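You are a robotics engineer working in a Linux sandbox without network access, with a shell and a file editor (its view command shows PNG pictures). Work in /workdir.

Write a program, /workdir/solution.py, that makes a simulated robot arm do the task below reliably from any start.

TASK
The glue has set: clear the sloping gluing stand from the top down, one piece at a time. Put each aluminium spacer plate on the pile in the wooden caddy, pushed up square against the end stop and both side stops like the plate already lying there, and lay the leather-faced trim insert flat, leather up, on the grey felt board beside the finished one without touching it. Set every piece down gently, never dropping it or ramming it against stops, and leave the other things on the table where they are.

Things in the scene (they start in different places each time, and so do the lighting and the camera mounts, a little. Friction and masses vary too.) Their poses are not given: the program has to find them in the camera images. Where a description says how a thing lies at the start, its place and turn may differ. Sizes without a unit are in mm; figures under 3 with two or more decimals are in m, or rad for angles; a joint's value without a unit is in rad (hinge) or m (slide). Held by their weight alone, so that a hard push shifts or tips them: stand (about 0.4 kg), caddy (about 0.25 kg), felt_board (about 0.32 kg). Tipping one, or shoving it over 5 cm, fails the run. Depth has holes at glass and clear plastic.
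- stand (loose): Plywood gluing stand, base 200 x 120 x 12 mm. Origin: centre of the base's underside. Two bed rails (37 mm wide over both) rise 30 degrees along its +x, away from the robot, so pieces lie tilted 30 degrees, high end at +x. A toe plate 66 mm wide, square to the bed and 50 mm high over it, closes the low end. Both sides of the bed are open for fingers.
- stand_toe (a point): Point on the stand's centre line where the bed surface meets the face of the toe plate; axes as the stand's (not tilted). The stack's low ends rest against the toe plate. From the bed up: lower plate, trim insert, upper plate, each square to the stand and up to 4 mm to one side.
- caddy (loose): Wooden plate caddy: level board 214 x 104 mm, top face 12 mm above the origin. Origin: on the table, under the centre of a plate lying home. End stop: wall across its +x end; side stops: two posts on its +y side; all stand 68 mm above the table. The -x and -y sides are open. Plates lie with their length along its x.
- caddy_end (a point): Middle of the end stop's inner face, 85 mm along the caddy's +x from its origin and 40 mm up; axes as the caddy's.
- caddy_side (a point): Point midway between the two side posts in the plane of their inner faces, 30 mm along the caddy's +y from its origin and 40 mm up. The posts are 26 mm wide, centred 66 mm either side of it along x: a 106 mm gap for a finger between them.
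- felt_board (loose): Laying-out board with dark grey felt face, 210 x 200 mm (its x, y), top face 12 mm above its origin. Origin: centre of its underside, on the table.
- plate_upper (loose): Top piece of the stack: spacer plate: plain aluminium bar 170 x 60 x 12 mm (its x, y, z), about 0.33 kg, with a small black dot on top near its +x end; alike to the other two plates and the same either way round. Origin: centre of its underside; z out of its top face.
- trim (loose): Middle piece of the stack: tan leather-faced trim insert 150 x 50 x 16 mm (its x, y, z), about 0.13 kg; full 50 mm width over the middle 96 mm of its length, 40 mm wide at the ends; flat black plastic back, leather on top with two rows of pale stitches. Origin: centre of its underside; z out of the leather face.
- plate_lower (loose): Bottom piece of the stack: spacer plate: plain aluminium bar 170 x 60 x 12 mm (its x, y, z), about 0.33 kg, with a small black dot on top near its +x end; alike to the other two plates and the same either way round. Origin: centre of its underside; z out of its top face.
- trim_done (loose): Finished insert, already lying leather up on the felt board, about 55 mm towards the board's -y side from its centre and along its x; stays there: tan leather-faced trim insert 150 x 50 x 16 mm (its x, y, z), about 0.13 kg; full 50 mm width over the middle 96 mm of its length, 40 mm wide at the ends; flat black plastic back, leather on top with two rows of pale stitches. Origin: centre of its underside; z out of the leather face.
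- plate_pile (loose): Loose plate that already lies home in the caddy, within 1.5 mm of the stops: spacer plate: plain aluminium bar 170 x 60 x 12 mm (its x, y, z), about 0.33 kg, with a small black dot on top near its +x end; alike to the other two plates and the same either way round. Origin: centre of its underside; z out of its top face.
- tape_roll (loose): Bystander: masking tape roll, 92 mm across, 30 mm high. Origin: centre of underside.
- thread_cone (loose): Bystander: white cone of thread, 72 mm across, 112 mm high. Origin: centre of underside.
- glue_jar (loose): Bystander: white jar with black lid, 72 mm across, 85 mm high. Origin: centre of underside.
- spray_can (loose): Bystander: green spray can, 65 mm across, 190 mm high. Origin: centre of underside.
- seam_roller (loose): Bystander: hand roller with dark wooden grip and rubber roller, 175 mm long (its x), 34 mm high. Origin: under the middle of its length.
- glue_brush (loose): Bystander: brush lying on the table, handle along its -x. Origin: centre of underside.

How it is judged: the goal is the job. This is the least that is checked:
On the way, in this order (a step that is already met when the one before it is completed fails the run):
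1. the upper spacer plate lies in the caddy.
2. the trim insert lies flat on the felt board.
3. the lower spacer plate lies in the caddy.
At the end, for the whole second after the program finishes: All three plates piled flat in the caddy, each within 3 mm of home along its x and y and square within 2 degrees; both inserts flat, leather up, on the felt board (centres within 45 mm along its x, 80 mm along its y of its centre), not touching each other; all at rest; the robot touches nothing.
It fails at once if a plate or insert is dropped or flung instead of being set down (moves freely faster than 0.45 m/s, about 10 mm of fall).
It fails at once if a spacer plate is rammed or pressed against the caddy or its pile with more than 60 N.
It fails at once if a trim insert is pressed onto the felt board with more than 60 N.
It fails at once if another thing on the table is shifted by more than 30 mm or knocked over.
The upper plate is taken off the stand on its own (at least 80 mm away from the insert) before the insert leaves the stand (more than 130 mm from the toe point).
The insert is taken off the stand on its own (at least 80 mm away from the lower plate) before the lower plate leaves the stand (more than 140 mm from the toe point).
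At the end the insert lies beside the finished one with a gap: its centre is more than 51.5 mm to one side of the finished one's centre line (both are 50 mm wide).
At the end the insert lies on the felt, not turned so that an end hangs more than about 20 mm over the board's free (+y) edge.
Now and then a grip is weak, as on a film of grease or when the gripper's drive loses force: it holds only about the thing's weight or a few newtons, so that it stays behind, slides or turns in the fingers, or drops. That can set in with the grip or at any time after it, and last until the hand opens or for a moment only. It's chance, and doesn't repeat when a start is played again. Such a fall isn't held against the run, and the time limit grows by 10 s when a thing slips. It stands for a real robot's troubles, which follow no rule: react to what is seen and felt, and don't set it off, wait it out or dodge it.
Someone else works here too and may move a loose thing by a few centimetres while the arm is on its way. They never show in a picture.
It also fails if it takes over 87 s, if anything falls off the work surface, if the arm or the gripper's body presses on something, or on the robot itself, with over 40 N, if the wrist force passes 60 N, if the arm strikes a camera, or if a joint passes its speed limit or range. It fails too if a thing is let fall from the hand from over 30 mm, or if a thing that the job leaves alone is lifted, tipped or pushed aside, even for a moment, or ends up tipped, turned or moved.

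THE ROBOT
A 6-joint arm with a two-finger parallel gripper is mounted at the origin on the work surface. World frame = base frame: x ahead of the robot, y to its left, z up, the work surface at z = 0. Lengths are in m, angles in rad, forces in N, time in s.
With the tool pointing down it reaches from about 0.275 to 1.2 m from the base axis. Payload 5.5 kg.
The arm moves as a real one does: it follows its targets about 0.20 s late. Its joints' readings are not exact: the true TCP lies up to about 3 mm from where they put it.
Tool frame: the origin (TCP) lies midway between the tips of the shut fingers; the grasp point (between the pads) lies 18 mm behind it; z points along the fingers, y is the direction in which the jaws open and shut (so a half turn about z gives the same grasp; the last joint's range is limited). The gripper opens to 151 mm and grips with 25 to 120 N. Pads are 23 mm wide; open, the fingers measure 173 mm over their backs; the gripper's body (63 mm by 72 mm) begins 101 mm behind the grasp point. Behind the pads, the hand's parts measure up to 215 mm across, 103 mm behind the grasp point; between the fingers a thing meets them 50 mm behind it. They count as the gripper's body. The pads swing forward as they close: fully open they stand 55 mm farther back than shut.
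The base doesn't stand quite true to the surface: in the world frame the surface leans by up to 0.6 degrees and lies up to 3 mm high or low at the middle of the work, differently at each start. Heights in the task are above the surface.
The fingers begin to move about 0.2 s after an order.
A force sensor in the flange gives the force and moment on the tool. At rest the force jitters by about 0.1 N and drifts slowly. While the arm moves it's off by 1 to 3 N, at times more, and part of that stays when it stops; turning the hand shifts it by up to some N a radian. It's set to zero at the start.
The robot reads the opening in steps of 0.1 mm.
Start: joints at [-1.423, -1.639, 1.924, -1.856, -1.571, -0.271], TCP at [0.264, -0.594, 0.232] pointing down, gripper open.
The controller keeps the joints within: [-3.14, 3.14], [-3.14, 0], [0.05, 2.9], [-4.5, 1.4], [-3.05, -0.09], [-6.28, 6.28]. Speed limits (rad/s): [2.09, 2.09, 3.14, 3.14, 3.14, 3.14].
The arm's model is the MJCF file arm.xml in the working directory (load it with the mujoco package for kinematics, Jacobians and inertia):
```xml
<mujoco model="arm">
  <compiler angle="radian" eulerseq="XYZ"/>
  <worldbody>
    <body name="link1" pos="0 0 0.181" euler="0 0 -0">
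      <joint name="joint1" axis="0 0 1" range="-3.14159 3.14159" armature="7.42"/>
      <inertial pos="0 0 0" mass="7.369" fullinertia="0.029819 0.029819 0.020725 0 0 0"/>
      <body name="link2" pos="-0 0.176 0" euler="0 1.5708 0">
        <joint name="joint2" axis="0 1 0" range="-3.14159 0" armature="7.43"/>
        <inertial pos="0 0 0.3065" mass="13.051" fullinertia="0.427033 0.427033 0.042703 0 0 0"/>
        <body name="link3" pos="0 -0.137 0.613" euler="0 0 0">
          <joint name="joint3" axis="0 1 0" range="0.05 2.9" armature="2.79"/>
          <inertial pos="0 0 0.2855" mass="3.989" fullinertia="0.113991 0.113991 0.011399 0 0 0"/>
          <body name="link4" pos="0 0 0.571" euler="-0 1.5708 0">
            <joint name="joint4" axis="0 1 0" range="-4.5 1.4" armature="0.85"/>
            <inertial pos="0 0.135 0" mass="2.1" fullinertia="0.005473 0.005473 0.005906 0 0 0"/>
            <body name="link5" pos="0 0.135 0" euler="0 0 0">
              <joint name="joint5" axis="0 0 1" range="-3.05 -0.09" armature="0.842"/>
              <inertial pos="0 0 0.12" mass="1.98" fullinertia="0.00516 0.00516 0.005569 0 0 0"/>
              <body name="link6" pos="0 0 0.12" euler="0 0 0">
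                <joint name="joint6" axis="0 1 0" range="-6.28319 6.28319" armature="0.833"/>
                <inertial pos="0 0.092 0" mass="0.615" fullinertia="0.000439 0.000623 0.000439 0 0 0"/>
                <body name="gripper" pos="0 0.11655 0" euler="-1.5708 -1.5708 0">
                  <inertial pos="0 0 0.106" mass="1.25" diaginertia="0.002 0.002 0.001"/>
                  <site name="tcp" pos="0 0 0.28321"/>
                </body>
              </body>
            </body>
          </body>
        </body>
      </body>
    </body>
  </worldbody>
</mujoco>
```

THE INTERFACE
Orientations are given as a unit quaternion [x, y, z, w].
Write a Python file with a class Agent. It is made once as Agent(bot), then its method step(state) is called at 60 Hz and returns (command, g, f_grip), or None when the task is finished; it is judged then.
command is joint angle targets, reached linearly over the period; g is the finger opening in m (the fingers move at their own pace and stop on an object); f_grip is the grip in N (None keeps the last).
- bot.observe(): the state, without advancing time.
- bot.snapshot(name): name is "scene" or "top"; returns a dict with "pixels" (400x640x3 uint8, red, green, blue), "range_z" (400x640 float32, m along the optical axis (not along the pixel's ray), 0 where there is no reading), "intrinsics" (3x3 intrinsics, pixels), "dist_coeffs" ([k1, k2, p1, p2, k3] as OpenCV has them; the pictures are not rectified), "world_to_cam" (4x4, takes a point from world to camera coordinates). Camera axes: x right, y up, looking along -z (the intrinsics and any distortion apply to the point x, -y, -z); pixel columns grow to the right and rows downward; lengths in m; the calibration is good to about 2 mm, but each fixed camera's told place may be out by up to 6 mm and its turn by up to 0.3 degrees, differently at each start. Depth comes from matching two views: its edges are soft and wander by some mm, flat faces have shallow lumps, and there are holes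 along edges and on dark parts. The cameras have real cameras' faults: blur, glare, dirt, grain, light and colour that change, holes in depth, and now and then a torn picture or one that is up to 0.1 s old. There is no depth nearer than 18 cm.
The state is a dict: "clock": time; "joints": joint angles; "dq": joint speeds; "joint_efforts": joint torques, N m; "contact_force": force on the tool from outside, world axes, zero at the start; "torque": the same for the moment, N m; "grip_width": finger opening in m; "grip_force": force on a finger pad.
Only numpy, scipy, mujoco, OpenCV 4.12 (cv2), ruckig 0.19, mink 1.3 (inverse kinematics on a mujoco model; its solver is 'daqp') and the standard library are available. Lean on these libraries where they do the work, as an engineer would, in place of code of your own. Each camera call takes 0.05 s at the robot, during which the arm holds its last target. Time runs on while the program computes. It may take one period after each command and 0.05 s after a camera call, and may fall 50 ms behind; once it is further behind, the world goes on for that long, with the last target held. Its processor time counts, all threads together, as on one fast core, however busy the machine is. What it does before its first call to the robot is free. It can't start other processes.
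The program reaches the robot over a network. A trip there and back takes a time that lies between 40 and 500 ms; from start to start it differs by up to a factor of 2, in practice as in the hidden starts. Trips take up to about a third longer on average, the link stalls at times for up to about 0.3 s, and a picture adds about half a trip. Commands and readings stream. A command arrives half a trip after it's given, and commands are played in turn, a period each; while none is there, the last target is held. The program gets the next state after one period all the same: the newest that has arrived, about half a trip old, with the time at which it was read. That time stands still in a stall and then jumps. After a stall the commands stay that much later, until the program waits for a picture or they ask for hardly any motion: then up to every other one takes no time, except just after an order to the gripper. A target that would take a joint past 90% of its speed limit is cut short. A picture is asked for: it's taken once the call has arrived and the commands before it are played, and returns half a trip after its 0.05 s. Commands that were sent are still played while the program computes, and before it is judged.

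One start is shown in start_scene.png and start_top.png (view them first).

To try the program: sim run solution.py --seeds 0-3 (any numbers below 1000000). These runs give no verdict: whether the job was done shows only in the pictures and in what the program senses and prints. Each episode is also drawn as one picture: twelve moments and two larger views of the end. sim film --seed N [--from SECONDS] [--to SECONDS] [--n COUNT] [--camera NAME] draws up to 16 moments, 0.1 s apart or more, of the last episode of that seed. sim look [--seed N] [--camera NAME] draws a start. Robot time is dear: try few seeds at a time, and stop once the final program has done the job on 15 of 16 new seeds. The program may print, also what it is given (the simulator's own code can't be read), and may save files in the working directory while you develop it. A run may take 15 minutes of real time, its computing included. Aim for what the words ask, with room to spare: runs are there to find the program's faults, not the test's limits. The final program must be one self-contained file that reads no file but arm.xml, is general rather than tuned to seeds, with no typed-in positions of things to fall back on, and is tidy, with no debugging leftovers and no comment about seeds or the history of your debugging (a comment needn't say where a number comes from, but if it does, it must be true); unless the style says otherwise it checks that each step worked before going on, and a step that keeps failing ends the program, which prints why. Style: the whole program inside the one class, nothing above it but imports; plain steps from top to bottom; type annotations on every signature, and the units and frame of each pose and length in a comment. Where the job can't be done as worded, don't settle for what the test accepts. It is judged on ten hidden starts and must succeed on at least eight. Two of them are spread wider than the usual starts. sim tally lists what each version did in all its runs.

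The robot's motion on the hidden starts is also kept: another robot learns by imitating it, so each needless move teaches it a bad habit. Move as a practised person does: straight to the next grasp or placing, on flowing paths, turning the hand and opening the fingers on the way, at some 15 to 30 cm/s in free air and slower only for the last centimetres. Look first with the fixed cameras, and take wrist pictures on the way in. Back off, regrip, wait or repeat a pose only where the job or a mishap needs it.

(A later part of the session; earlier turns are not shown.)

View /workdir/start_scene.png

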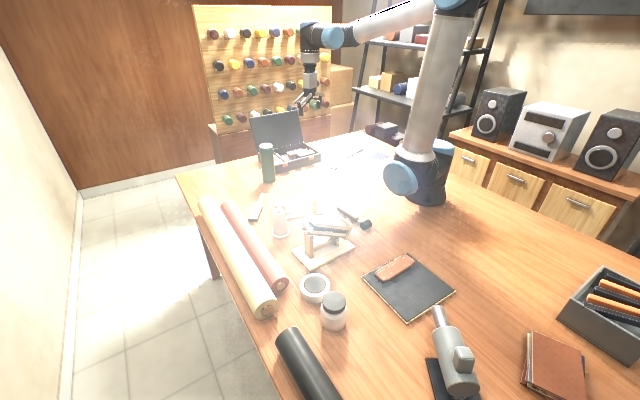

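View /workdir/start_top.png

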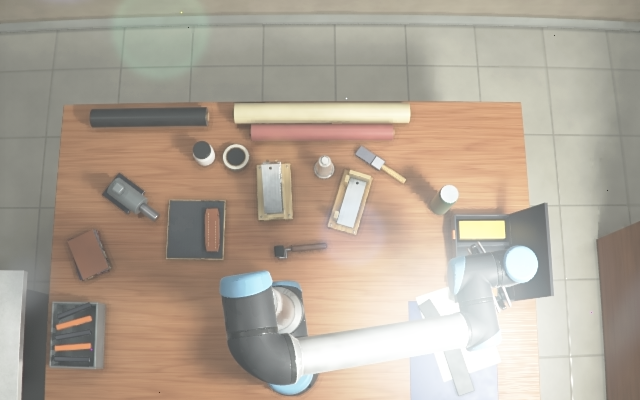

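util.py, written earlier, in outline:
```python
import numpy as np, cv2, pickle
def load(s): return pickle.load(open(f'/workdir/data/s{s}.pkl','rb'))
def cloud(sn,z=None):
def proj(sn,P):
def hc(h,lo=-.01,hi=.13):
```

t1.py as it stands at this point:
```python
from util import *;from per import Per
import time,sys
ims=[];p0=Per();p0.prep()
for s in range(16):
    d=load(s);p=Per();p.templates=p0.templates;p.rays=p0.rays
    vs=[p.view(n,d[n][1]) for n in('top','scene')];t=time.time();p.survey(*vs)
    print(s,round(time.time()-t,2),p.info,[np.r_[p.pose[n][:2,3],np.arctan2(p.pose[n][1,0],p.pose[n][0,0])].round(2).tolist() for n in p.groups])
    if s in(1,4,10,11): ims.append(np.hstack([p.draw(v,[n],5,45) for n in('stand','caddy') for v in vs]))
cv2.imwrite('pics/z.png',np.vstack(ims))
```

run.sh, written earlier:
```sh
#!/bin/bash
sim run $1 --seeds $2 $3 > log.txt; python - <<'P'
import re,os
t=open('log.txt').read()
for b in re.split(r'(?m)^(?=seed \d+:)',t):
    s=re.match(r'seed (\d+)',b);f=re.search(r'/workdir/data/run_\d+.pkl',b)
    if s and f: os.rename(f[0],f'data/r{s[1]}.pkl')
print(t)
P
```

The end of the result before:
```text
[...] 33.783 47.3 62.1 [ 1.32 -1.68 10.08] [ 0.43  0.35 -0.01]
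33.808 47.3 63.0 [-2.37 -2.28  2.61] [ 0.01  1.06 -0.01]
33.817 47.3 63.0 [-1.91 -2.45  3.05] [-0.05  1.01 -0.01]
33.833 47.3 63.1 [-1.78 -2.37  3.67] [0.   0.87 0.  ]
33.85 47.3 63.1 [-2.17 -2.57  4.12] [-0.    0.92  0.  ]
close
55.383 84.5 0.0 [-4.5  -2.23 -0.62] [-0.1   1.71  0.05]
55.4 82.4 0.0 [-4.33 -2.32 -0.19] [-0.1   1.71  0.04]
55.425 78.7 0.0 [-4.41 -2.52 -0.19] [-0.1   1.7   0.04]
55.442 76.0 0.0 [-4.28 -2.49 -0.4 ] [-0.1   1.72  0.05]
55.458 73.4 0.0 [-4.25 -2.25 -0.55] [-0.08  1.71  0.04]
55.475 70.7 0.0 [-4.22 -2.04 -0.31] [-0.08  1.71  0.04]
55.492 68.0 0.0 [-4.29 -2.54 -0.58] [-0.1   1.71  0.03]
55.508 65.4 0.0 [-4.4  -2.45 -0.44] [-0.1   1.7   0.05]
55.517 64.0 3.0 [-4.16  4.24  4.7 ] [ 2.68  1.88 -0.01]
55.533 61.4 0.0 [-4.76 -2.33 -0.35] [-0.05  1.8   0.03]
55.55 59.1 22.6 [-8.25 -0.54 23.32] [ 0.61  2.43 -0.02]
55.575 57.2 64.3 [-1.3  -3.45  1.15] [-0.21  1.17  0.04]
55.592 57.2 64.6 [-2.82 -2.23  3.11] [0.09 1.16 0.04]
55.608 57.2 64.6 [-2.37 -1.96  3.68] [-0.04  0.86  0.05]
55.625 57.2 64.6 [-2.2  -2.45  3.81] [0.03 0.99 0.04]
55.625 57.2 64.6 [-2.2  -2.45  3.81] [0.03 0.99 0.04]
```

```bash
cd /workdir; cat > solution.py <<'E'
from collections.abc import Generator, Iterator, Sequence
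from types import SimpleNamespace
from typing import Any

import cv2
import mink
import mujoco
import numpy as np
import ruckig
from scipy.spatial.transform import Rotation


class Agent:
    """Clears the gluing stand: plates into the caddy, the insert onto the felt.

    Lengths are in m, angles in rad, forces in N, times in s. A pose is a 4x4
    matrix in the world frame unless a comment names another frame. The hand
    frame lies at the TCP, z back along the fingers and y along the jaws' travel,
    so it is parallel to the frame of a piece that is held square.

    Things are found by fitting the edges of prism models to both cameras'
    pictures. The last millimetres, which the cameras cannot give, are felt.
    Steps are generators that yield once a period; a step that did not work
    raises RuntimeError.
    """

    DT = 1 / 60
    ORDER = ("upper", "trim", "lower")  # the stack, from the top down
    PLATE = (0.170, 0.060, 0.012)  # m, along the piece's x, y, z
    INSERT = (0.150, 0.050, 0.016)  # m, along the piece's x, y, z
    BOARD = 0.012  # m, top of each station's board above the table
    STOPS = 0.068  # m, top of the caddy's stops above the table
    BESIDE = 0.090  # m, between the inserts' centre lines along the felt's y
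    TIP_GAP = 0.003  # m, fingertips above the underside of a held piece
    FLANGE = 0.283  # m, force sensor behind the TCP along the hand's z
    GRIP = 60.0  # N
    SPEED = 0.28  # m/s, in free air
    LEAD = 0.002  # m, most that the target runs ahead of the arm when feeling down
    TRIES = 4  # per piece
    CELL = 0.007  # m, side of a cell of the table maps
    CORNER = np.array([0.10, -0.72])  # m, world x, y of the maps' first cell
    CELLS = (116, 206)  # along world x, y
    YAWS = np.radians(np.arange(-42, 43, 7))  # tried for each station, about world z
    PIXEL_STEP = 0.5  # px, between samples across an edge

    def __init__(self, bot: Any) -> None:
        cv2.setNumThreads(1)
        self.bot = bot
        model = mujoco.MjModel.from_xml_path("arm.xml")
        self.arm = mink.Configuration(model)  # at the commanded joints
        self.sensed = mink.Configuration(model)  # at the measured joints
        self.reach = mink.FrameTask("tcp", "site", 1.0, 1.0)
        self.limits = [mink.ConfigurationLimit(model)]
        self.flip = self.frame(roll=np.pi)  # tool frame in the hand frame, and back
        self.build_models()

        self.pose: dict[str, np.ndarray] = {}  # of each thing, as the cameras see it
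        self.on: dict[str, str] = {}  # piece -> station, "hand" or "table"
        # Correction of each camera's told pose, acting on world points.
        self.camera_fix = {"top": np.eye(4), "scene": np.eye(4)}
        self.rays: dict[str, np.ndarray] = {}
        # Felt minus seen position at each station: m, in the frame of a piece there.
        self.felt_offset: dict[str, np.ndarray] = {}
        self.held: str | None = None
        self.hold = np.eye(4)  # pose of the held piece in the hand frame

        self.state = bot.observe()
        self.arm.update(self.state["joints"])
        self.target = self.hand_pose(self.arm)
        self.opening = float(self.state["grip_width"])
        self.steps = self.work()

    def step(self, state: dict) -> tuple[np.ndarray, float, float] | None:
        self.state = state
        try:
            next(self.steps)
        except StopIteration:
            return None
        except RuntimeError as reason:
            print(f"Stopped: {reason}")
            return None
        self.reach.set_target(mink.SE3.from_matrix(self.target @ self.flip))
        for _ in range(2):
            speed = mink.solve_ik(self.arm, [self.reach], self.DT, "daqp", 1e-6, limits=self.limits)
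            self.arm.integrate_inplace(speed, self.DT)
        return self.arm.q, self.opening, self.GRIP

    # ------------------------------------------------------------------ the job

    def work(self) -> Iterator[None]:
        self.survey()
        for name in self.ORDER:
            yield from self.pick(name)
            yield from self.place(name)
        yield from self.move([self.raised(self.target, 0.08)])
        self.look()
        print("Done: both plates are home and the insert lies on the felt.")

    def pick(self, name: str) -> Iterator[None]:
        _, width, thickness = self.size(name)
        station = self.on[name]
        must_feel = station not in self.felt_offset
        narrow, wide = width - 0.020, width + 0.028  # m, openings to feel and to straddle
        self.hold = self.frame(z=self.pad_retreat(width) - self.TIP_GAP)

        # Go to just above the piece and see whether it is still there.
        hover = self.raised(self.grasp_pose(name), 0.06)
        yield from self.travel(hover, narrow if must_feel else wide)
        views = self.look()
        self.track(views, station)
        self.refine(views, [name], self.pose, self.freedoms([name], self.pose[name], y=0.004, yaw=0.01))

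        # The first time, feel how high it lies: it is too thin to grip by sight alone.
        if must_feel:
            top = self.grasp_pose(name) @ self.hold @ self.frame(z=thickness - self.pad_retreat(narrow))
            yield from self.move([self.raised(top, 0.012)], 0.15)
            touched = yield from self.feel_down(0.028, 1.5)
            rise = (np.linalg.inv(top) @ touched)[2, 3]
            self.felt_offset[station] = np.array([0.0, 0.0, rise])
            self.opening = wide
            yield from self.wait_for_opening(width + 0.012)

        yield from self.move([self.grasp_pose(name)], 0.12)
        yield from self.close_on(name)

    def place(self, name: str) -> Iterator[None]:
        station = "felt" if name == "trim" else "caddy"
        known = station in self.felt_offset
        if station == "caddy":
            gap = 0.006 if known else 0.012  # m, kept from the stops on the way down
            height = 0.004 if known else 0.012  # m, above the pile while sliding home
        else:
            gap, height = 0.0, 0.008
        short = self.frame(-gap, -gap, height)  # in the frame of the piece at home

        # Carry it to just above its place and see whether that has moved.
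        hover = self.home(name) @ short @ np.linalg.inv(self.hold)
        hover[2, 3] = self.pose[station][2, 3] + self.STOPS + 0.018
        yield from self.travel(hover, self.opening)
        views = self.look()
        self.track(views, station)

        # Down beside the stops, over against them, and down onto the pile.
        home = self.home(name)
        start = home @ short @ np.linalg.inv(self.hold)
        above = self.raised(start, self.target[2, 3] - start[2, 3])
        yield from self.move([above, start], 0.12)
        found = np.zeros(3)
        if station == "caddy":
            found[:2] = (yield from self.feel_stops(home, gap + 0.020)) - gap
        touched = yield from self.feel_down(height + 0.015, 2.5)
        found[2] = (np.linalg.inv(home) @ touched @ self.hold)[2, 3]
        self.learn(station, found)

        self.held = None
        self.opening = self.size(name)[1] + 0.016
        yield from self.wait_for_opening(self.size(name)[1] + 0.008)
        self.pose[name] = home @ np.linalg.inv(self.frame(*(self.felt_offset[station] - found)))
        self.on[name] = station

    def close_on(self, name: str) -> Iterator[None]:
        width = self.size(name)[1]
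        for _ in range(int(2.0 / self.DT)):
            self.opening = max(self.opening - 0.06 * self.DT, width - 0.018)
            yield
            if self.state["grip_force"] > 0.7 * self.GRIP:
                break
        self.opening = width - 0.018
        if self.state["grip_force"] < 0.5 * self.GRIP or abs(self.state["grip_width"] - width) > 0.007:
            raise RuntimeError(f"no firm grip on the {name} piece")
        self.held = name
        self.on[name] = "hand"
        del self.pose[name]

    def learn(self, station: str, found: np.ndarray) -> None:
        """Keeps where a place was felt: m from where it was expected, in its own frame."""
        if station == "caddy" and station not in self.felt_offset:
            self.felt_offset["stand"][1] = found[1]
            self.felt_offset["felt"] = np.array([0.0, 0.0, found[2]])
        self.felt_offset[station] = self.felt_offset.get(station, 0.0) + found

    def grasp_pose(self, name: str) -> np.ndarray:
        offset = self.felt_offset.get(self.on[name], np.zeros(3))
        return self.pose[name] @ self.frame(*offset) @ np.linalg.inv(self.hold)

    def home(self, name: str) -> np.ndarray:
        """Pose at which the piece belongs."""
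        if name == "trim":
            beside = (np.linalg.inv(self.pose["felt"]) @ self.pose["done"])[1, 3] + self.BESIDE
            station, spot = "felt", self.frame(y=beside, z=self.BOARD)
        else:
            below = sum(place == "caddy" for piece, place in self.on.items() if piece != name)
            station, spot = "caddy", self.frame(z=self.BOARD + below * self.PLATE[2])
        return self.pose[station] @ spot @ self.frame(*self.felt_offset.get(station, np.zeros(3)))

    def size(self, name: str) -> tuple[float, float, float]:
        return self.INSERT if name == "trim" else self.PLATE

    @staticmethod
    def pad_retreat(opening: float) -> float:
        """How far (m) the fingertips stand behind the TCP: they swing on 80 mm links."""
        return 0.08 - float(np.sqrt(0.08**2 - (opening / 2) ** 2))

    # ------------------------------------------------------------------ feeling

    def wrench(self) -> np.ndarray:
        """Force (N) and moment (N m, about the flange) on the hand, world axes."""
        return np.r_[self.state["contact_force"], self.state["torque"]]

    def check_grip(self) -> None:
        if self.held and self.state["grip_width"] < self.size(self.held)[1] - 0.009:
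            raise RuntimeError(f"the {self.held} piece slipped out of the fingers")

    def settle(self) -> Generator[None, None, np.ndarray]:
        """Lets the arm catch up with its target; returns the wrench at rest."""
        readings = []
        for _ in range(int(1.0 / self.DT)):
            if np.linalg.norm(self.hand_pose()[:3, 3] - self.target[:3, 3]) < 0.0012:
                readings.append(self.wrench())
            if len(readings) >= 4:
                return np.mean(readings, axis=0)
            yield
        raise RuntimeError("the arm is held back by something")

    def feel_down(self, distance: float, force: float) -> Generator[None, None, np.ndarray]:
        """Lowers the hand until it is carried with `force`; returns its pose then."""
        rest = yield from self.settle()
        lowest = self.target[2, 3] - distance
        while True:
            self.check_grip()
            hand = self.hand_pose()
            if self.wrench()[2] - rest[2] > force:
                self.target = self.raised(self.target, hand[2, 3] - self.target[2, 3])
                return hand
            if hand[2, 3] < lowest:
                raise RuntimeError("nothing was felt below the hand")
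            z = max(self.target[2, 3] - 0.012 * self.DT, hand[2, 3] - self.LEAD)
            self.target = self.raised(self.target, min(z - self.target[2, 3], 0.0))
            yield

    def feel_stops(self, home: np.ndarray, distance: float) -> Generator[None, None, np.ndarray]:
        """Slides the held plate along the caddy's x and y until each stop is felt.

        Returns how far (m) along each of them it went before it touched.
        """
        rest = yield from self.settle()
        axes = home[:3, :2]
        start, origin = self.target.copy(), self.hand_pose()[:3, 3]
        sent, touched = np.zeros(2), np.full(2, np.nan)
        while np.isnan(touched).any():
            self.check_grip()
            gone = (self.hand_pose()[:3, 3] - origin) @ axes
            # The moment over the hand's length tells a sideways force far better than the force reading.
            moment = (self.wrench() - rest)[3:] @ axes
            push = np.array([moment[1], -moment[0]]) / self.FLANGE
            felt = np.isnan(touched) & (push > 0.5) & (push > 0.9 * push[::-1])
            touched[felt] = gone[felt]
            sent[felt] = np.minimum(sent, gone + 0.002)[felt]
            free = np.isnan(touched)
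            if (gone[free] > distance).any():
                raise RuntimeError("a stop of the caddy was not felt")
            sent[free] = np.maximum(sent, np.minimum(sent + 0.012 * self.DT, gone + 0.0032))[free]
            self.target = self.frame(*(axes @ sent)) @ start
            yield
        return touched

    def wait_for_opening(self, width: float) -> Iterator[None]:
        for _ in range(int(2.0 / self.DT)):
            if self.state["grip_width"] > width:
                return
            yield
        raise RuntimeError("the fingers did not open")

    # ------------------------------------------------------------------- moving

    def hand_pose(self, arm: mink.Configuration | None = None) -> np.ndarray:
        """Pose of the hand at the given joints, by default the measured ones."""
        if arm is None:
            arm = self.sensed
            arm.update(self.state["joints"])
        return arm.get_transform_frame_to_world("tcp", "site").as_matrix() @ self.flip

    def path(self, goals: Sequence[np.ndarray], speed: float) -> np.ndarray:
        """Hand poses, one a period, along straight legs that overlap to round the corners."""
        legs, begin, end = [], 0.0, 0.0
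        for a, b in zip([self.target, *goals], goals):
            shift = b[:3, 3] - a[:3, 3]
            turn = Rotation.from_matrix(b[:3, :3] @ a[:3, :3].T).as_rotvec()
            length = max(np.linalg.norm(shift), 0.25 * np.linalg.norm(turn), 1e-5)
            wish, profile = ruckig.InputParameter(1), ruckig.Trajectory(1)
            wish.target_position = [length]
            wish.max_velocity, wish.max_acceleration, wish.max_jerk = [speed], [0.8], [6.0]
            ruckig.Ruckig(1).calculate(wish, profile)
            begin = max(begin, end - min(0.42, (end - begin) / 2, profile.duration))
            end = begin + profile.duration
            legs.append((begin, profile, shift / length, turn / length))
        times = np.arange(self.DT, end + self.DT, self.DT)
        poses = np.tile(self.target, (len(times), 1, 1))
        for begin, profile, shift, turn in legs:
            gone = np.array([profile.at_time(t)[0] for t in np.clip(times - begin, 0, profile.duration)])
            poses[:, :3, 3] += gone * shift
            poses[:, :3, :3] = Rotation.from_rotvec(gone * turn).as_matrix() @ poses[:, :3, :3]
        return poses

    def move(self, goals: Sequence[np.ndarray], speed: float = SPEED) -> Iterator[None]:
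        yield from self.follow(self.path(goals, speed), self.opening)

    def travel(self, goal: np.ndarray, opening: float) -> Iterator[None]:
        """Lifts off and crosses to `goal`, no higher than the things on the way demand."""
        ground = self.obstacle_map()
        length, width, _ = self.size(self.held) if self.held else (0.024, 0.11, 0.0)
        # m, hand frame: the underside of the piece or the fingertips, then the knuckles.
        body = [(x * length / 2, y * width / 2, 0) for x in np.linspace(-1, 1, 7) for y in (-1, 0, 1)]
        body = np.array(body + [(0, y, 0.09) for y in (-0.08, 0.08)])
        lift = 0.06 if self.target[2, 3] < 0.2 else 0.0
        best = (np.inf, None)
        for level in np.arange(0.10, 0.31, 0.02):
            leave = self.raised(self.target, max(lift, level - self.target[2, 3]))
            arrive = self.raised(goal, max(0.0, level - goal[2, 3]))
            poses = self.keep_off_base(self.path([leave, arrive, goal], self.SPEED))
            xy = poses[:, :2, 3]
            away = np.minimum(*(np.linalg.norm(xy - end, axis=1) for end in xy[[0, -1]])) > 0.015
            points = body @ poses[away, :3, :3].transpose(0, 2, 1) + poses[away, None, :3, 3]
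            i, j = self.cells(points.reshape(-1, 3)).T
            depth = np.max(ground[i, j] + 0.018 - points[..., 2].ravel(), initial=0.0)
            if depth < best[0] - 1e-3:
                best = (depth, poses)
            if depth <= 0:
                break
        yield from self.follow(best[1], opening)

    def keep_off_base(self, poses: np.ndarray) -> np.ndarray:
        """Bows a path outwards where the wrist would come too near the base axis."""
        wrist = poses[:, :2, 3] + 0.4 * poses[:, :2, 2]  # m, world x, y
        radius = np.linalg.norm(wrist, axis=1)
        lack = (min(0.32, radius[0], radius[-1]) - radius).clip(0)
        if lack.max() > 0.005:
            gone = np.r_[0, np.cumsum(np.linalg.norm(np.diff(wrist, axis=0), axis=1))]
            worst = lack.argmax()
            bow = np.sin(np.interp(gone, [0, gone[worst], gone[-1]], [0, np.pi / 2, np.pi])) ** 2
            poses[:, :2, 3] += np.outer(bow, wrist[worst] / radius[worst] * lack[worst])
        return poses

    def follow(self, poses: np.ndarray, opening: float) -> Iterator[None]:
        """Plays a path; the fingers go to `opening` once the hand is clear of its start."""
        for k, pose in enumerate(poses):
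            self.target = pose
            if np.linalg.norm(pose[:3, 3] - poses[0, :3, 3]) > 0.08 or k == len(poses) - 1:
                self.opening = opening
            yield
            try:
                self.check_grip()
            except RuntimeError:
                for ahead in np.cumsum(np.linspace(1, 0, 24)):  # brake along the path
                    index = min(k + ahead, len(poses) - 1.001)
                    self.target = poses[int(index)].copy()
                    self.target[:3, 3] += index % 1 * (poses[int(index) + 1] - self.target)[:3, 3]
                    yield
                raise

    def obstacle_map(self) -> np.ndarray:
        """Height (m) of what stands on the table, widened for safety."""
        ground = self.clutter.copy()
        for name, pose in self.pose.items():
            points = self.apply(pose, self.shape[name].edges.reshape(-1, 3))
            np.maximum.at(ground, tuple(self.cells(points).T), points[:, 2])
        return cv2.dilate(ground, np.ones((5, 5), np.uint8))

    # ------------------------------------------------------------------- seeing

    def look(self) -> list[SimpleNamespace]:
        """Takes a picture with each camera."""
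        views = [self.view(name, self.bot.snapshot(name)) for name in self.camera_fix]
        self.state = self.bot.observe()
        self.robot = self.robot_spheres()
        if self.held:
            self.pose[self.held] = self.target @ self.hold
        return views

    def view(self, name: str, shot: dict) -> SimpleNamespace:
        return SimpleNamespace(
            name=name,
            rgb=shot["pixels"].astype(np.float32),
            depth=shot["range_z"],
            matrix=shot["intrinsics"],
            distortion=shot["dist_coeffs"],
            told=self.flip @ shot["world_to_cam"],  # world to camera, OpenCV's axes
        )

    def survey(self) -> None:
        """Finds the three stations and brings the two cameras into agreement."""
        top, scene = views = self.look()
        summed = self.height_sums(top) + self.height_sums(scene)
        height = summed[..., 0] / (summed[..., 1] + 1e-3)
        grid = self.grid(self.BOARD)
        pixels = self.project(top, grid).astype(np.float32).reshape(*self.CELLS, 2)
        brightness = 1.3 * np.log(cv2.remap(top.rgb[..., 0], pixels, None, cv2.INTER_LINEAR) + 10)
        in_sight = ~self.behind_robot(top, grid).reshape(self.CELLS)
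        measured = (summed[..., 1] > 0.5) & in_sight

        for station, image, valid in (
            ("stand", height, measured),
            ("caddy", height, measured),
            ("felt", brightness, in_sight & (height < 0.05)),
        ):
            fits = []
            for likeness, guess in self.candidates(station, image, valid):
                poses = self.group(station, guess)
                free = self.freedoms(list(poses), guess, x=0.021, y=0.018, yaw=0.12)
                fits.append((likeness + 1.5 * self.search([top], list(poses), poses, free, (15, 13, 9)), poses))
            poses = max(fits, key=lambda fit: fit[0])[1]
            self.refine([top], list(poses), poses, self.freedoms(list(poses), poses[station], x=0.01, y=0.01, yaw=0.1))
            self.pose.update(poses)
            self.on.update({name: station for name in poses if name != station})

        # The scene camera is first shifted onto the top one's result; then all is adjusted together.
        names = list(self.pose)
        sideways = self.freedoms(["scene"], np.linalg.inv(scene.told), x=0.03, y=0.03)
        self.search([scene], names, self.pose, sideways, (31, 31))
        free = self.freedoms(names, self.pose["stand"], z=0.002, roll=0.005, pitch=0.005)
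        for view in views:
            mount = np.linalg.inv(view.told)
            free += self.freedoms([view.name], mount, x=0.003, y=0.003, z=0.003, roll=0.0025, pitch=0.0025, yaw=0.0025)
        for station in ("stand", "caddy", "felt"):
            free += self.freedoms(self.members(station), self.pose[station], x=0.02, y=0.02, yaw=0.1)
        for name in self.ORDER:
            free += self.freedoms([name], self.pose[name], y=0.0025)
        free += self.freedoms(["done"], self.pose["done"], x=0.005, y=0.005, yaw=0.04)
        self.refine(views, names, self.pose, free, (1.5, 1.2, 1.0, 0.8))

        # What is left in the height map are the bystanders.
        self.clutter = np.where(summed[..., 1] > 0.5, height, 0).astype(np.float32)
        for station in ("stand", "caddy"):
            local = self.apply(np.linalg.inv(self.pose[station]), grid)
            self.clutter[(abs(local[:, :2]) < [0.115, 0.06]).all(1).reshape(self.CELLS)] = 0
        self.clutter = cv2.dilate(1.1 * self.clutter, np.ones((5, 5), np.uint8))

    def track(self, views: Sequence[SimpleNamespace], station: str) -> None:
        """Follows a station, and what lies on it, in case someone has moved it."""
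        names = self.members(station)
        stay = dict(self.pose)
        near = self.freedoms(names, stay[station], x=0.004, y=0.004, yaw=0.02)
        score = self.search(views, names, stay, near, (5, 5, 3))
        moved = dict(self.pose)
        self.search(views, names, moved, self.freedoms(names, moved[station], x=0.048, y=0.048, yaw=0.2), (25, 25, 11))
        near = self.freedoms(names, moved[station], x=0.01, y=0.01, yaw=0.06)
        if self.search(views, names, moved, near, (9, 9, 7)) > score + 0.06:
            self.pose.update(moved)
        self.refine(views, names, self.pose, self.freedoms(names, self.pose[station], x=0.002, y=0.002, yaw=0.01))

    def members(self, station: str) -> list[str]:
        return [station] + [name for name, place in self.on.items() if place == station]

    def height_sums(self, view: SimpleNamespace) -> np.ndarray:
        """Per map cell, the sum of the depth points' heights (m) above the table, and their number."""
        if view.name not in self.rays:
            pixels = np.indices(view.depth.shape, np.float32)[::-1].reshape(2, -1).T
            rays = cv2.undistortPoints(pixels[:, None], view.matrix, view.distortion)[:, 0]
            self.rays[view.name] = np.c_[rays, np.ones(len(rays), np.float32)]
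        points = self.apply(np.linalg.inv(self.extrinsics(view)), self.rays[view.name] * view.depth.reshape(-1, 1))
        index = (points[:, :2] - self.CORNER) / self.CELL
        points = points[((index > 0) & (index < self.CELLS)).all(1) & (points[:, 2] > -0.06) & (points[:, 2] < 0.225)]
        basis, z = np.c_[points[:, :2], np.ones(len(points))], points[:, 2]
        table = np.array([0, 0, np.median(z)])
        for band in (0.025, 0.015, 0.012):
            near = np.flatnonzero(abs(z - basis @ table) < band)[::7]
            table = np.linalg.lstsq(basis[near], z[near], rcond=None)[0]
        flat = np.ravel_multi_index(self.cells(points).T, self.CELLS)
        sums = [np.bincount(flat, w, np.prod(self.CELLS)).reshape(self.CELLS) for w in (z - basis @ table, None)]
        return cv2.GaussianBlur(np.dstack(sums).astype(np.float32), (0, 0), 0.7)

    def candidates(self, station: str, image: np.ndarray, valid: np.ndarray) -> list[tuple[float, np.ndarray]]:
        """The best few matches of a station's template on a table map: likeness and pose."""
        def total(values: np.ndarray, kernel: np.ndarray) -> np.ndarray:
            return cv2.filter2D((values * valid).astype(np.float32), -1, kernel, borderType=cv2.BORDER_CONSTANT)

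        scores = []
        for template, window in self.templates[station]:
            count = total(valid, window) + 1
            a, b = total(image, window), total(valid, template)
            spread = total(image**2, window) + total(valid, template**2) - (a * a + b * b) / count
            likeness = 2 * (total(image, template) - a * b / count) / (spread + 0.05 * (template**2).sum())
            scores.append(likeness * (count > 0.6 * window.sum()))
        best, turn, found = np.max(scores, axis=0), np.argmax(scores, axis=0), []
        for _ in range(4):
            i, j = np.unravel_index(best.argmax(), best.shape)
            x, y = self.CORNER + self.CELL * np.array([i, j])
            found.append((float(best[i, j]), self.frame(x, y, yaw=self.YAWS[turn[i, j]])))
            cv2.circle(best, (int(j), int(i)), 5, -1, -1)
        return found

    # ------------------------------------------------------------- edge fitting

    def freedoms(self, names: Sequence[str], pivot: np.ndarray, **spans: float) -> list[SimpleNamespace]:
        """Ways in which things (or a camera) may move: along (m) or about (rad) the pivot's axes."""
        axes = ("x", "y", "z", "roll", "pitch", "yaw")
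        return [SimpleNamespace(names=names, pivot=pivot, axis=axes.index(k), span=v) for k, v in spans.items()]

    def displace(self, poses: dict, free: Sequence[SimpleNamespace], amounts: np.ndarray) -> None:
        for way, amount in zip(free, amounts):
            twist, local = np.eye(6)[way.axis] * amount, np.eye(4)
            local[:3, :3], local[:3, 3] = cv2.Rodrigues(twist[3:])[0], twist[:3]
            change = way.pivot @ local @ np.linalg.inv(way.pivot)
            for name in way.names:
                if name in self.camera_fix:
                    self.camera_fix[name] = self.camera_fix[name] @ change
                else:
                    poses[name] = change @ poses[name]

    def profiles(self, view: SimpleNamespace, names: Sequence[str], poses: dict,
                 free: Sequence[SimpleNamespace], reach: float) -> SimpleNamespace:
        """Contrast across each visible edge, `reach` px to either side, and how each freedom shifts it."""
        edges = np.concatenate([self.apply(poses[name], self.shape[name].edges) for name in names])
        owner = np.concatenate([[name] * len(self.shape[name].edges) for name in names])
        ends = self.project(view, edges)
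        shown = self.visible(view, edges.mean(1), poses) & (np.linalg.norm(ends[:, 1] - ends[:, 0], axis=1) > 1.5)
        weight = shown.astype(float)
        shown[0] = True  # keeps the arrays from being empty
        middle, owner, ends, weight = edges[shown].mean(1), owner[shown], ends[shown], weight[shown]
        along = ends[:, 1] - ends[:, 0]
        length = np.linalg.norm(along, axis=1) + 1e-9
        normal = along[:, ::-1] * [1, -1] / length[:, None]

        half = int(reach / self.PIXEL_STEP)
        offsets = np.arange(-half - 1, half + 2) * self.PIXEL_STEP
        spots = ends[:, None, 0] + np.linspace(0.1, 0.9, 5)[:, None] * along[:, None]
        spots = (spots[:, :, None] + offsets[:, None] * normal[:, None, None]).astype(np.float32)
        colour = cv2.remap(view.rgb, spots.reshape(len(middle), -1, 2), None, cv2.INTER_CUBIC,
                           borderMode=cv2.BORDER_REPLICATE).reshape(len(middle), 5, -1, 3).mean(1)
        slope = np.linalg.norm(colour[:, 2:] - colour[:, :-2], axis=2)
        scale = np.hypot(cv2.dilate(slope, np.ones((1, 7), np.uint8)), 1.5 * np.median(slope) + 2)

        here = self.project(view, middle)
        gradient = np.stack([((self.project(view, middle + d) - here) * normal).sum(1) for d in np.eye(3) * 1e-4], 1)
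        columns = []
        for way in free:
            axis = way.pivot[:3, way.axis % 3]
            motion = axis if way.axis < 3 else np.cross(axis, middle - way.pivot[:3, 3])
            columns.append(1e4 * (gradient * motion).sum(1) * (view.name in way.names or np.isin(owner, way.names)))
        return SimpleNamespace(slope=slope, contrast=(slope / scale) ** 2, offsets=offsets[1:-1],
                               weight=weight * np.minimum(length / 6, 1), jacobian=np.stack(columns, 1))

    def search(self, views: Sequence[SimpleNamespace], names: Sequence[str], poses: dict,
               free: Sequence[SimpleNamespace], counts: Sequence[int]) -> float:
        """Tries a grid over the freedoms' spans, keeps the best and returns its mean edge contrast."""
        axes = [np.linspace(-way.span, way.span, count) for way, count in zip(free, counts)]
        trials = np.stack(np.meshgrid(*axes), -1).reshape(-1, len(free)).astype(np.float32)
        score, weight = np.zeros(len(trials)), 5.0
        for view in views:
            found = self.profiles(view, names, poses, free, 12 if len(trials) < 2000 else 20)
            gain = ((found.contrast - found.contrast.mean(1, keepdims=True)) * found.weight[:, None]).astype(np.float32)
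            gain[:, [0, -1]] = 0
            rows, columns = gain.shape
            index = (trials @ (found.jacobian.T / self.PIXEL_STEP).astype(np.float32) + columns / 2).clip(0, columns - 1)
            score += gain.ravel()[index.astype(np.int32) + np.arange(rows, dtype=np.int32) * columns].sum(1)
            weight += found.weight.sum()
        self.displace(poses, free, trials[score.argmax()])
        return float(score.max() / weight)

    def refine(self, views: Sequence[SimpleNamespace], names: Sequence[str], poses: dict,
               free: Sequence[SimpleNamespace], gates: Sequence[float] = (1.3, 0.9)) -> None:
        """Pulls the edges onto contrast peaks within each gate (px); spans are standard deviations."""
        prior = np.array([way.span for way in free]) ** -2.0
        total = np.zeros(len(free))
        for gate in gates:
            found = [self.profiles(view, names, poses, free, 5) for view in views]
            jacobian, slope, contrast, weight = (
                np.concatenate([getattr(f, key) for f in found]) for key in ("jacobian", "slope", "contrast", "weight"))
            a, b, c = slope[:, :-2], slope[:, 1:-1], slope[:, 2:]
            peaks = contrast[:, 1:-1] * ((b >= a) & (b > c))
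            at = found[0].offsets[1:-1] + self.PIXEL_STEP * ((c - a) / (4 * b - 2 * a - 2 * c).clip(1e-6)).clip(-0.5, 0.5)
            amounts = np.zeros(len(free))
            for _ in range(4):
                pull = peaks * np.exp(-0.5 * ((at - (jacobian @ amounts)[:, None]) / gate) ** 2)
                pull *= weight[:, None] / (pull.sum(1, keepdims=True) + 0.3) / 0.6**2
                stiffness = jacobian.T @ (jacobian * pull.sum(1, keepdims=True)) + np.diag(prior)
                amounts = np.linalg.solve(stiffness, jacobian.T @ (pull * at).sum(1) - prior * total)
            self.displace(poses, free, amounts)
            total += amounts

    def extrinsics(self, view: SimpleNamespace) -> np.ndarray:
        return view.told @ self.camera_fix[view.name]

    def project(self, view: SimpleNamespace, points: np.ndarray) -> np.ndarray:
        """World points (m) to pixels; only the lenses' radial distortion matters."""
        local = self.apply(self.extrinsics(view), points)
        ray = local[..., :2] / local[..., 2:]
        r2 = ray[..., :1] ** 2 + ray[..., 1:] ** 2
        k1, k2, _, _, k3 = view.distortion
        return ray * (1 + r2 * (k1 + r2 * (k2 + r2 * k3))) * np.diag(view.matrix)[:2] + view.matrix[:2, 2]

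    def visible(self, view: SimpleNamespace, points: np.ndarray, poses: dict) -> np.ndarray:
        """Whether neither a model nor the robot hides each world point."""
        sight = np.linalg.inv(self.extrinsics(view))[:3, 3] - points
        enter, leave = self.crossings(poses, points, sight)
        return ~(enter.clip(0) < leave).any(0) & ~self.behind_robot(view, points)

    def crossings(self, poses: dict, points: np.ndarray, directions: np.ndarray) -> tuple[np.ndarray, np.ndarray]:
        """Where lines through world points enter and leave each prism, shrunk by 0.4 mm."""
        faces = np.concatenate([self.shape[name].faces @ np.linalg.inv(pose) for name, pose in poses.items()])
        rate = faces[..., :3] @ directions.T + 1e-12
        at = -(faces[..., :3] @ points.T + faces[..., 3:] + 0.0004) / rate
        return np.where(rate < 0, at, -9).max(1), np.where(rate > 0, at, 9).min(1)

    def behind_robot(self, view: SimpleNamespace, points: np.ndarray) -> np.ndarray:
        eye = np.linalg.inv(self.extrinsics(view))[:3, 3]
        distance = np.linalg.norm(points - eye, axis=1, keepdims=True)
        centres, radii = self.robot[:, :3] - eye, self.robot[:, 3]
        along = (points - eye) / distance @ centres.T
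        return (((centres**2).sum(1) - along**2 < radii**2) & (along < distance + radii)).any(1)

    def robot_spheres(self) -> np.ndarray:
        """Spheres that cover the robot: world x, y, z and radius (m)."""
        hand, data = self.hand_pose(), self.sensed.data
        elbow = data.xpos[3] + 0.137 * data.xaxis[2]
        chain = [np.zeros(3), *data.xpos[1:3], elbow, *data.xpos[3:8], self.apply(hand, np.array([0, 0, 0.14]))]
        limbs = list(zip(chain, chain[1:], (0.10, 0.10, 0.08, 0.08, 0.062, 0.062, 0.058, 0.052, 0.05)))
        for side in (-1, 1):
            y = side * (self.state["grip_width"] / 2 + 0.006)
            tip, knuckle, root = self.apply(hand, np.array([[0, y, 0.018], [0, 1.3 * y, 0.07], [0, side * 0.03, 0.13]]))
            limbs += [(tip, knuckle, 0.016), (knuckle, root, 0.028)]
        return np.array([[*centre, radius] for a, b, radius in limbs
                         for centre in np.linspace(a, b, 2 + int(1.5 * np.linalg.norm(b - a) / radius))])

    # ------------------------------------------------------------------- models

    def build_models(self) -> None:
        """Prism models (m, each in its thing's frame) and the stations' map templates.

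        Sizes that the task does not give were measured in camera pictures.
        """
        frame, box = self.frame, self.box
        self.bed = frame(-0.073, 0, 0.052, pitch=np.radians(-30))  # stand frame: at the toe, x up the slope
        half = [(-0.075, -0.020), (-0.048, -0.025), (0.048, -0.025), (0.075, -0.020)]
        insert = [self.prism(half + [(-x, -y) for x, y in half], self.INSERT[2], frame())]
        plate = [box(*self.PLATE, frame())]
        stop = self.STOPS - self.BOARD
        prisms = {
            "stand": [box(0.200, 0.120, self.BOARD, frame()),
                      box(0.012, 0.066, 0.060, self.bed @ frame(-0.006, 0, -0.010)),  # toe plate
                      box(0.014, 0.037, 0.098, frame(0.063, 0, self.BOARD))],  # leg
            "caddy": [box(0.214, 0.104, self.BOARD, frame(0.004, 0.004)),
                      box(0.014, 0.078, stop, frame(0.092, -0.001, self.BOARD)),  # end stop
                      *(box(0.026, 0.014, stop, frame(x, 0.037, self.BOARD)) for x in (-0.066, 0.066))],
            "felt": [box(0.210, 0.200, self.BOARD, frame())],
            "upper": plate, "lower": plate, "pile": plate, "trim": insert, "done": insert,
        }
        self.shape = {name: SimpleNamespace(edges=np.concatenate([edges for edges, _ in parts]),
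                                            faces=np.array([faces for _, faces in parts]))
                      for name, parts in prisms.items()}
        self.templates = {station: [self.template(station, yaw) for yaw in self.YAWS]
                          for station in ("stand", "caddy", "felt")}

    def group(self, station: str, pose: np.ndarray) -> dict[str, np.ndarray]:
        """Poses of a station and of what lies on it at the start."""
        frame = self.frame
        lying = {  # in the station's frame
            "stand": {"lower": self.bed @ frame(0.085), "trim": self.bed @ frame(0.075, 0, 0.012),
                      "upper": self.bed @ frame(0.085, 0, 0.028)},
            "caddy": {"pile": frame(-0.0007, -0.0007, self.BOARD)},
            "felt": {"done": frame(0, -0.055, self.BOARD)},
        }[station]
        return {station: pose, **{name: pose @ local for name, local in lying.items()}}

    def template(self, station: str, yaw: float) -> tuple[np.ndarray, np.ndarray]:
        """A station from above (its height; for the felt, its darkness) and the window that counts."""
        xy = (np.indices((43, 43)).reshape(2, -1).T - 21) * self.CELL
        points = self.apply(self.frame(yaw=-yaw), np.c_[xy, np.zeros(len(xy))])  # station frame
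        enter, leave = self.crossings(self.group(station, np.eye(4)), points, np.array([[0.0, 0.0, 1.0]]))
        values = np.where(leave > enter, leave, 0).max(0)
        window = (abs(points[:, :2]) < [0.125, 0.122 if station == "felt" else 0.07]).all(1)
        if station == "felt":
            values = -1.0 * ((values > 0) & (values < self.BOARD))
        window = window.reshape(43, 43).astype(np.float32)
        return cv2.GaussianBlur(values.reshape(43, 43).astype(np.float32), (0, 0), 1.1) * window, window

    def box(self, length: float, width: float, height: float, pose: np.ndarray) -> tuple[np.ndarray, np.ndarray]:
        x, y = length / 2, width / 2
        return self.prism([(x, -y), (x, y), (-x, y), (-x, -y)], height, pose)

    def prism(self, outline: Sequence[tuple[float, float]], height: float,
              pose: np.ndarray) -> tuple[np.ndarray, np.ndarray]:
        """Short edge pieces and face planes of an anticlockwise outline raised from `pose`."""
        low, up = np.c_[outline, np.zeros(len(outline))], np.array([0, 0, height])
        following = np.roll(low, -1, axis=0)
        lines = [*zip(low, following), *zip(low + up, following + up), *(zip(low, low + up) if height > 0.03 else ())]
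        edges = []
        for a, b in lines:
            points = np.linspace(a, b, max(1, round(np.linalg.norm(b - a) / 0.022)) + 1)
            edges += zip(points, points[1:])
        normals = np.cross(following - low, up)
        normals /= np.linalg.norm(normals, axis=1, keepdims=True)
        faces = np.vstack([np.c_[normals, -(normals * low).sum(1)], [0, 0, 1, -height], [0, 0, -1, 0]])
        return self.apply(pose, np.array(edges)), np.resize(faces, (10, 4)) @ np.linalg.inv(pose)

    # ----------------------------------------------------------------- geometry

    def grid(self, z: float) -> np.ndarray:
        """World points (m) at the map cells' centres."""
        xy = self.CORNER + np.indices(self.CELLS).reshape(2, -1).T * self.CELL
        return np.c_[xy, np.full(len(xy), z)]

    def cells(self, points: np.ndarray) -> np.ndarray:
        """Map indices under world points (m)."""
        return np.rint((points[:, :2] - self.CORNER) / self.CELL).astype(int).clip(0, np.array(self.CELLS) - 1)

    def raised(self, pose: np.ndarray, height: float) -> np.ndarray:
        """The pose shifted along the world's z (m)."""
        return self.frame(z=height) @ pose

    @staticmethod
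    def frame(x: float = 0.0, y: float = 0.0, z: float = 0.0,
              yaw: float = 0.0, pitch: float = 0.0, roll: float = 0.0) -> np.ndarray:
        pose = np.eye(4)
        pose[:3, :3] = Rotation.from_euler("ZYX", [yaw, pitch, roll]).as_matrix()
        pose[:3, 3] = x, y, z
        return pose

    @staticmethod
    def apply(pose: np.ndarray, points: np.ndarray) -> np.ndarray:
        return points @ pose[:3, :3].T + pose[:3, 3]
E
cat > dev_tail.py <<'E'

import pickle,time,sys
_Base=Agent
class Agent(_Base):
    def __init__(s,bot):
        s.log=[];s.snaps=[];s.id=time.time_ns();s.nsave=0
        super().__init__(bot)
    def view(s,name,shot):
        if name=='top': s.snaps.append(dict(pose=dict(s.pose),fix=dict(s.camera_fix),on=dict(s.on),T=s.target.copy(),held=s.held,hold=s.hold.copy(),off=dict(s.felt_offset)))
        s.snaps[-1][name]=shot;s.snaps[-1]['st']=s.bot.observe()
        return super().view(name,shot)
    def track(s,views,station):
        a=s.pose[station];r=super().track(views,station);D=np.linalg.inv(a)@s.pose[station]
        print('%.1f track'%s.state['clock'],station,(D[:2,3]*1e3).round(1),round(np.degrees(D[1,0]),1),r);return r
    def learn(s,station,found):
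        print('%.1f found'%s.state['clock'],station,(found*1e3).round(1),'stand',(s.felt_offset.get('stand',np.zeros(3))*1e3).round(1));super().learn(station,found)
    def save(s):
        pickle.dump(dict(log=s.log,snaps=s.snaps[:17]),open('/workdir/data/run_%d.pkl'%s.id,'wb'))
    def step(s,st):
        if not s.log: print('/workdir/data/run_%d.pkl'%s.id)
        r=super().step(st)
        g=s.steps;tag=''
        while g is not None and g.gi_frame is not None:
            if g.gi_code.co_name!='follow': tag=g.gi_code.co_name
            g=g.gi_yieldfrom
        s.log.append(dict(st,tag=tag,T=s.target.copy(),A=s.hand_pose(),g=s.opening))
        if r is None: s.save()
        elif np.linalg.norm(st['contact_force'])>40 and s.nsave<1: s.nsave+=1;s.save()
        return r
E
cat > go.sh <<'E'
#!/bin/bash
cat solution.py dev_tail.py > dev.py; ./run.sh dev.py $1 | grep -v -e 'data/run_' -e printed: -e drawn
E
chmod +x go.sh
cat >> util.py <<'E'
import copy
class Bot:
    def __init__(s,d,i=0): s.d=d;s.i=i
    def observe(s): return s.d['state'] if 'state' in s.d else s.d['st']
    def snapshot(s,n):
        x=s.d[n];return x[s.i] if isinstance(x,list) else x
def draw(a,v,c,k=5,r=45,poses=None):
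    poses=poses or a.pose
    c=a.project(v,np.array(c)).astype(int)-r
    im=cv2.warpAffine(v.rgb[...,::-1],np.array([[k,0,-c[0]*k],[0,k,-c[1]*k]],float),(2*r*k,2*r*k),flags=cv2.INTER_CUBIC).clip(0,255).astype(np.uint8)
    for n in poses:
        s=a.apply(poses[n],a.shape[n].edges);s=s[a.visible(v,s.mean(1),poses)]
        for p,q in ((a.project(v,s)-c)*k*16).astype(int): cv2.line(im,tuple(map(int,p)),tuple(map(int,q)),(255,0,255) if n in('stand','caddy','felt') else (0,200,0),1,cv2.LINE_AA,4)
    return im
def xyr(T): return np.r_[T[:2,3]*1e3,np.degrees(np.arctan2(T[1,0],T[0,0]))]
E
cat > t1.py <<'E'
from util import *;from solution import Agent
import time
np.set_printoptions(precision=1,suppress=True,linewidth=200)
for s in range(16):
    d=load(s);o=[]
    for i in(0,1):
        a=Agent(Bot(d,i));t=time.time();a.survey();t=time.time()-t
        o.append(np.r_[[xyr(a.pose[n]) for n in('stand','caddy','felt')]].ravel())
    c=np.array([.5,0,.03])
    print(s,round(t,2),o[0],o[1]-o[0],[(a.apply(a.camera_fix[n],c)-c)*1e3 for n in a.camera_fix])
E
export OPENBLAS_NUM_THREADS=1; python t1.py
```

```text
0 0.81 [ 546.2 -343.1  -16.5  561.6  209.8    7.7  537.3 -108.   -14.4] [-0.  -0.3  0.  -0.1 -0.2 -0.  -0.2 -0.3 -0.1] [array([ 7.7,  8. , -2.2]), array([-9.2, -0.6, -0.3])]
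1 0.77 [ 557.9  393.4   15.6  570.2 -172.2   -3.   551.2  115.     1.2] [ 0.1  0.  -0.   0.1  0.   0.   0.1  0.  -0. ] [array([ 6.4,  8.6, -5.5]), array([  8.6, -10.4,  -6.9])]
2 0.73 [ 641.2 -112.3  -14.6  597.7  176.6  -15.3  392.9 -330.2  -10.4] [-0.1 -0.1  0.  -0.1 -0.1 -0.  -0.3 -0.   0.1] [array([ 4.2, 10.8, -2.7]), array([-12.7,  11.1,  -9.7])]
3 0.74 [ 511.8  292.2    2.9  545.8 -270.9  -11.7  613.5   54.7   -0.1] [ 0.  -0.1  0.1  0.  -0.3  0.   0.  -0.3 -0. ] [array([ 3.6,  0.9, -5.7]), array([-1. ,  4.1, -6.1])]
4 0.82 [ 575.6   94.2  -14.6  499.1  367.1  -11.2  491.9 -288.    -1.1] [-0.   0.  -0.   0.   0.  -0.   0.   0.1  0. ] [array([ 0.4, -0.5, -6.6]), array([-1. , -1.9,  2.4])]
5 0.84 [ 521.8 -232.5   -7.5  620.3   38.8  -15.7  502.5  377.7   -7.3] [ 0.2 -0.5 -0.   0.4 -0.2  0.1  0.5  0.1 -0.1] [array([ 6.2,  2.5, -5.2]), array([ 5. , -4.8, -3. ])]
6 0.79 [ 535.5 -365.    -4.   587.7  -81.6   -5.5  531.9  365.1   10.1] [-0.1 -0.3  0.2 -0.2 -0.3 -0.  -0.4 -0.4  0.1] [array([ 4.1,  1.6, -4. ]), array([ 2.4, -1.2, -3.5])]
7 0.79 [ 456.4 -309.8   -9.6  431.1  254.9   10.9  587.7  -25.6   -6.1] [ 0.  0.  0.  0.  0.  0.  0. -0. -0.] [array([ 5.1,  6.5, -3.3]), array([-8.9,  4.5, -3.1])]
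8 0.84 [ 462.9 -345.7    0.4  520.7  -72.4   11.4  397.6  350.8   -1.5] [ 0.1  0.  -0.   0.1  0.  -0.   0.1 -0.  -0. ] [array([ 5.2,  4.8, -5. ]), array([-0.8, -1.5, -3.4])]
9 0.86 [ 478.7 -209.8    2.   505.4  342.9  -12.   517.1   71.6   -1.1] [-0.1  0.4  0.1 -0.1 -0.1  0.1 -0.1  0.2 -0.1] [array([ 5.7,  4.3, -3.5]), array([-7.4,  4. , -4.7])]
10 0.79 [ 500.1 -156.9  -12.3  505.8  374.8   11.6  486.4   61.7   -4.5] [ 0.9 -0.8  0.   1.  -0.8  0.   1.1 -0.8  0. ] [array([ 3.8,  4.7, -5.7]), array([-1.9,  0.2, -3.4])]
11 0.84 [ 515.1  -50.2  -16.2  498.1 -322.5  -13.   482.6  323.2    0.6] [ 0.1  0.1  0.  -0.1 -0.1  0.1  0.1  0.1 -0. ] [array([ 5.8,  4.1, -2.9]), array([ 8.7, -5. , -7.8])]
12 0.84 [ 427.3 -375.     3.9  446.7  174.5   10.7  470.2  -34.9   10.7] [-0.1 -0.4  0.3 -0.3 -0.  -0.  -0.6 -0.1  0.1] [array([ 6.2,  6.6, -0.9]), array([-0.7, -2.8, -3.1])]
13 0.77 [ 559.5 -324.3   -8.5  518.1  228.9  -17.3  568.6    3.     9.5] [ 0.4 -0.2 -0.1  0.3 -0.2  0.  -0.  -0.4  0.2] [array([ 6.4,  5.8, -4.6]), array([-8.1,  0.9, -0.2])]
14 0.79 [ 546.3  194.4   12.7  540.7 -359.4    7.4  473.8  -67.8  -12.7] [ 0.7  1.  -0.1  0.7  0.8 -0.   0.5  0.8  0. ] [array([ 3.7,  3.8, -5.3]), array([ 2.7, -0.6, -5.6])]
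15 0.8 [ 465.3  258.6   -8.4  469.3 -270.2  -15.2  604.1  -69.4   -8.4] [-0.5  0.   0.  -0.6  0.6  0.   0.   0.4  0. ] [array([-0.9,  8.8, -4.4]), array([-5.2,  1.4, -5.3])]
```

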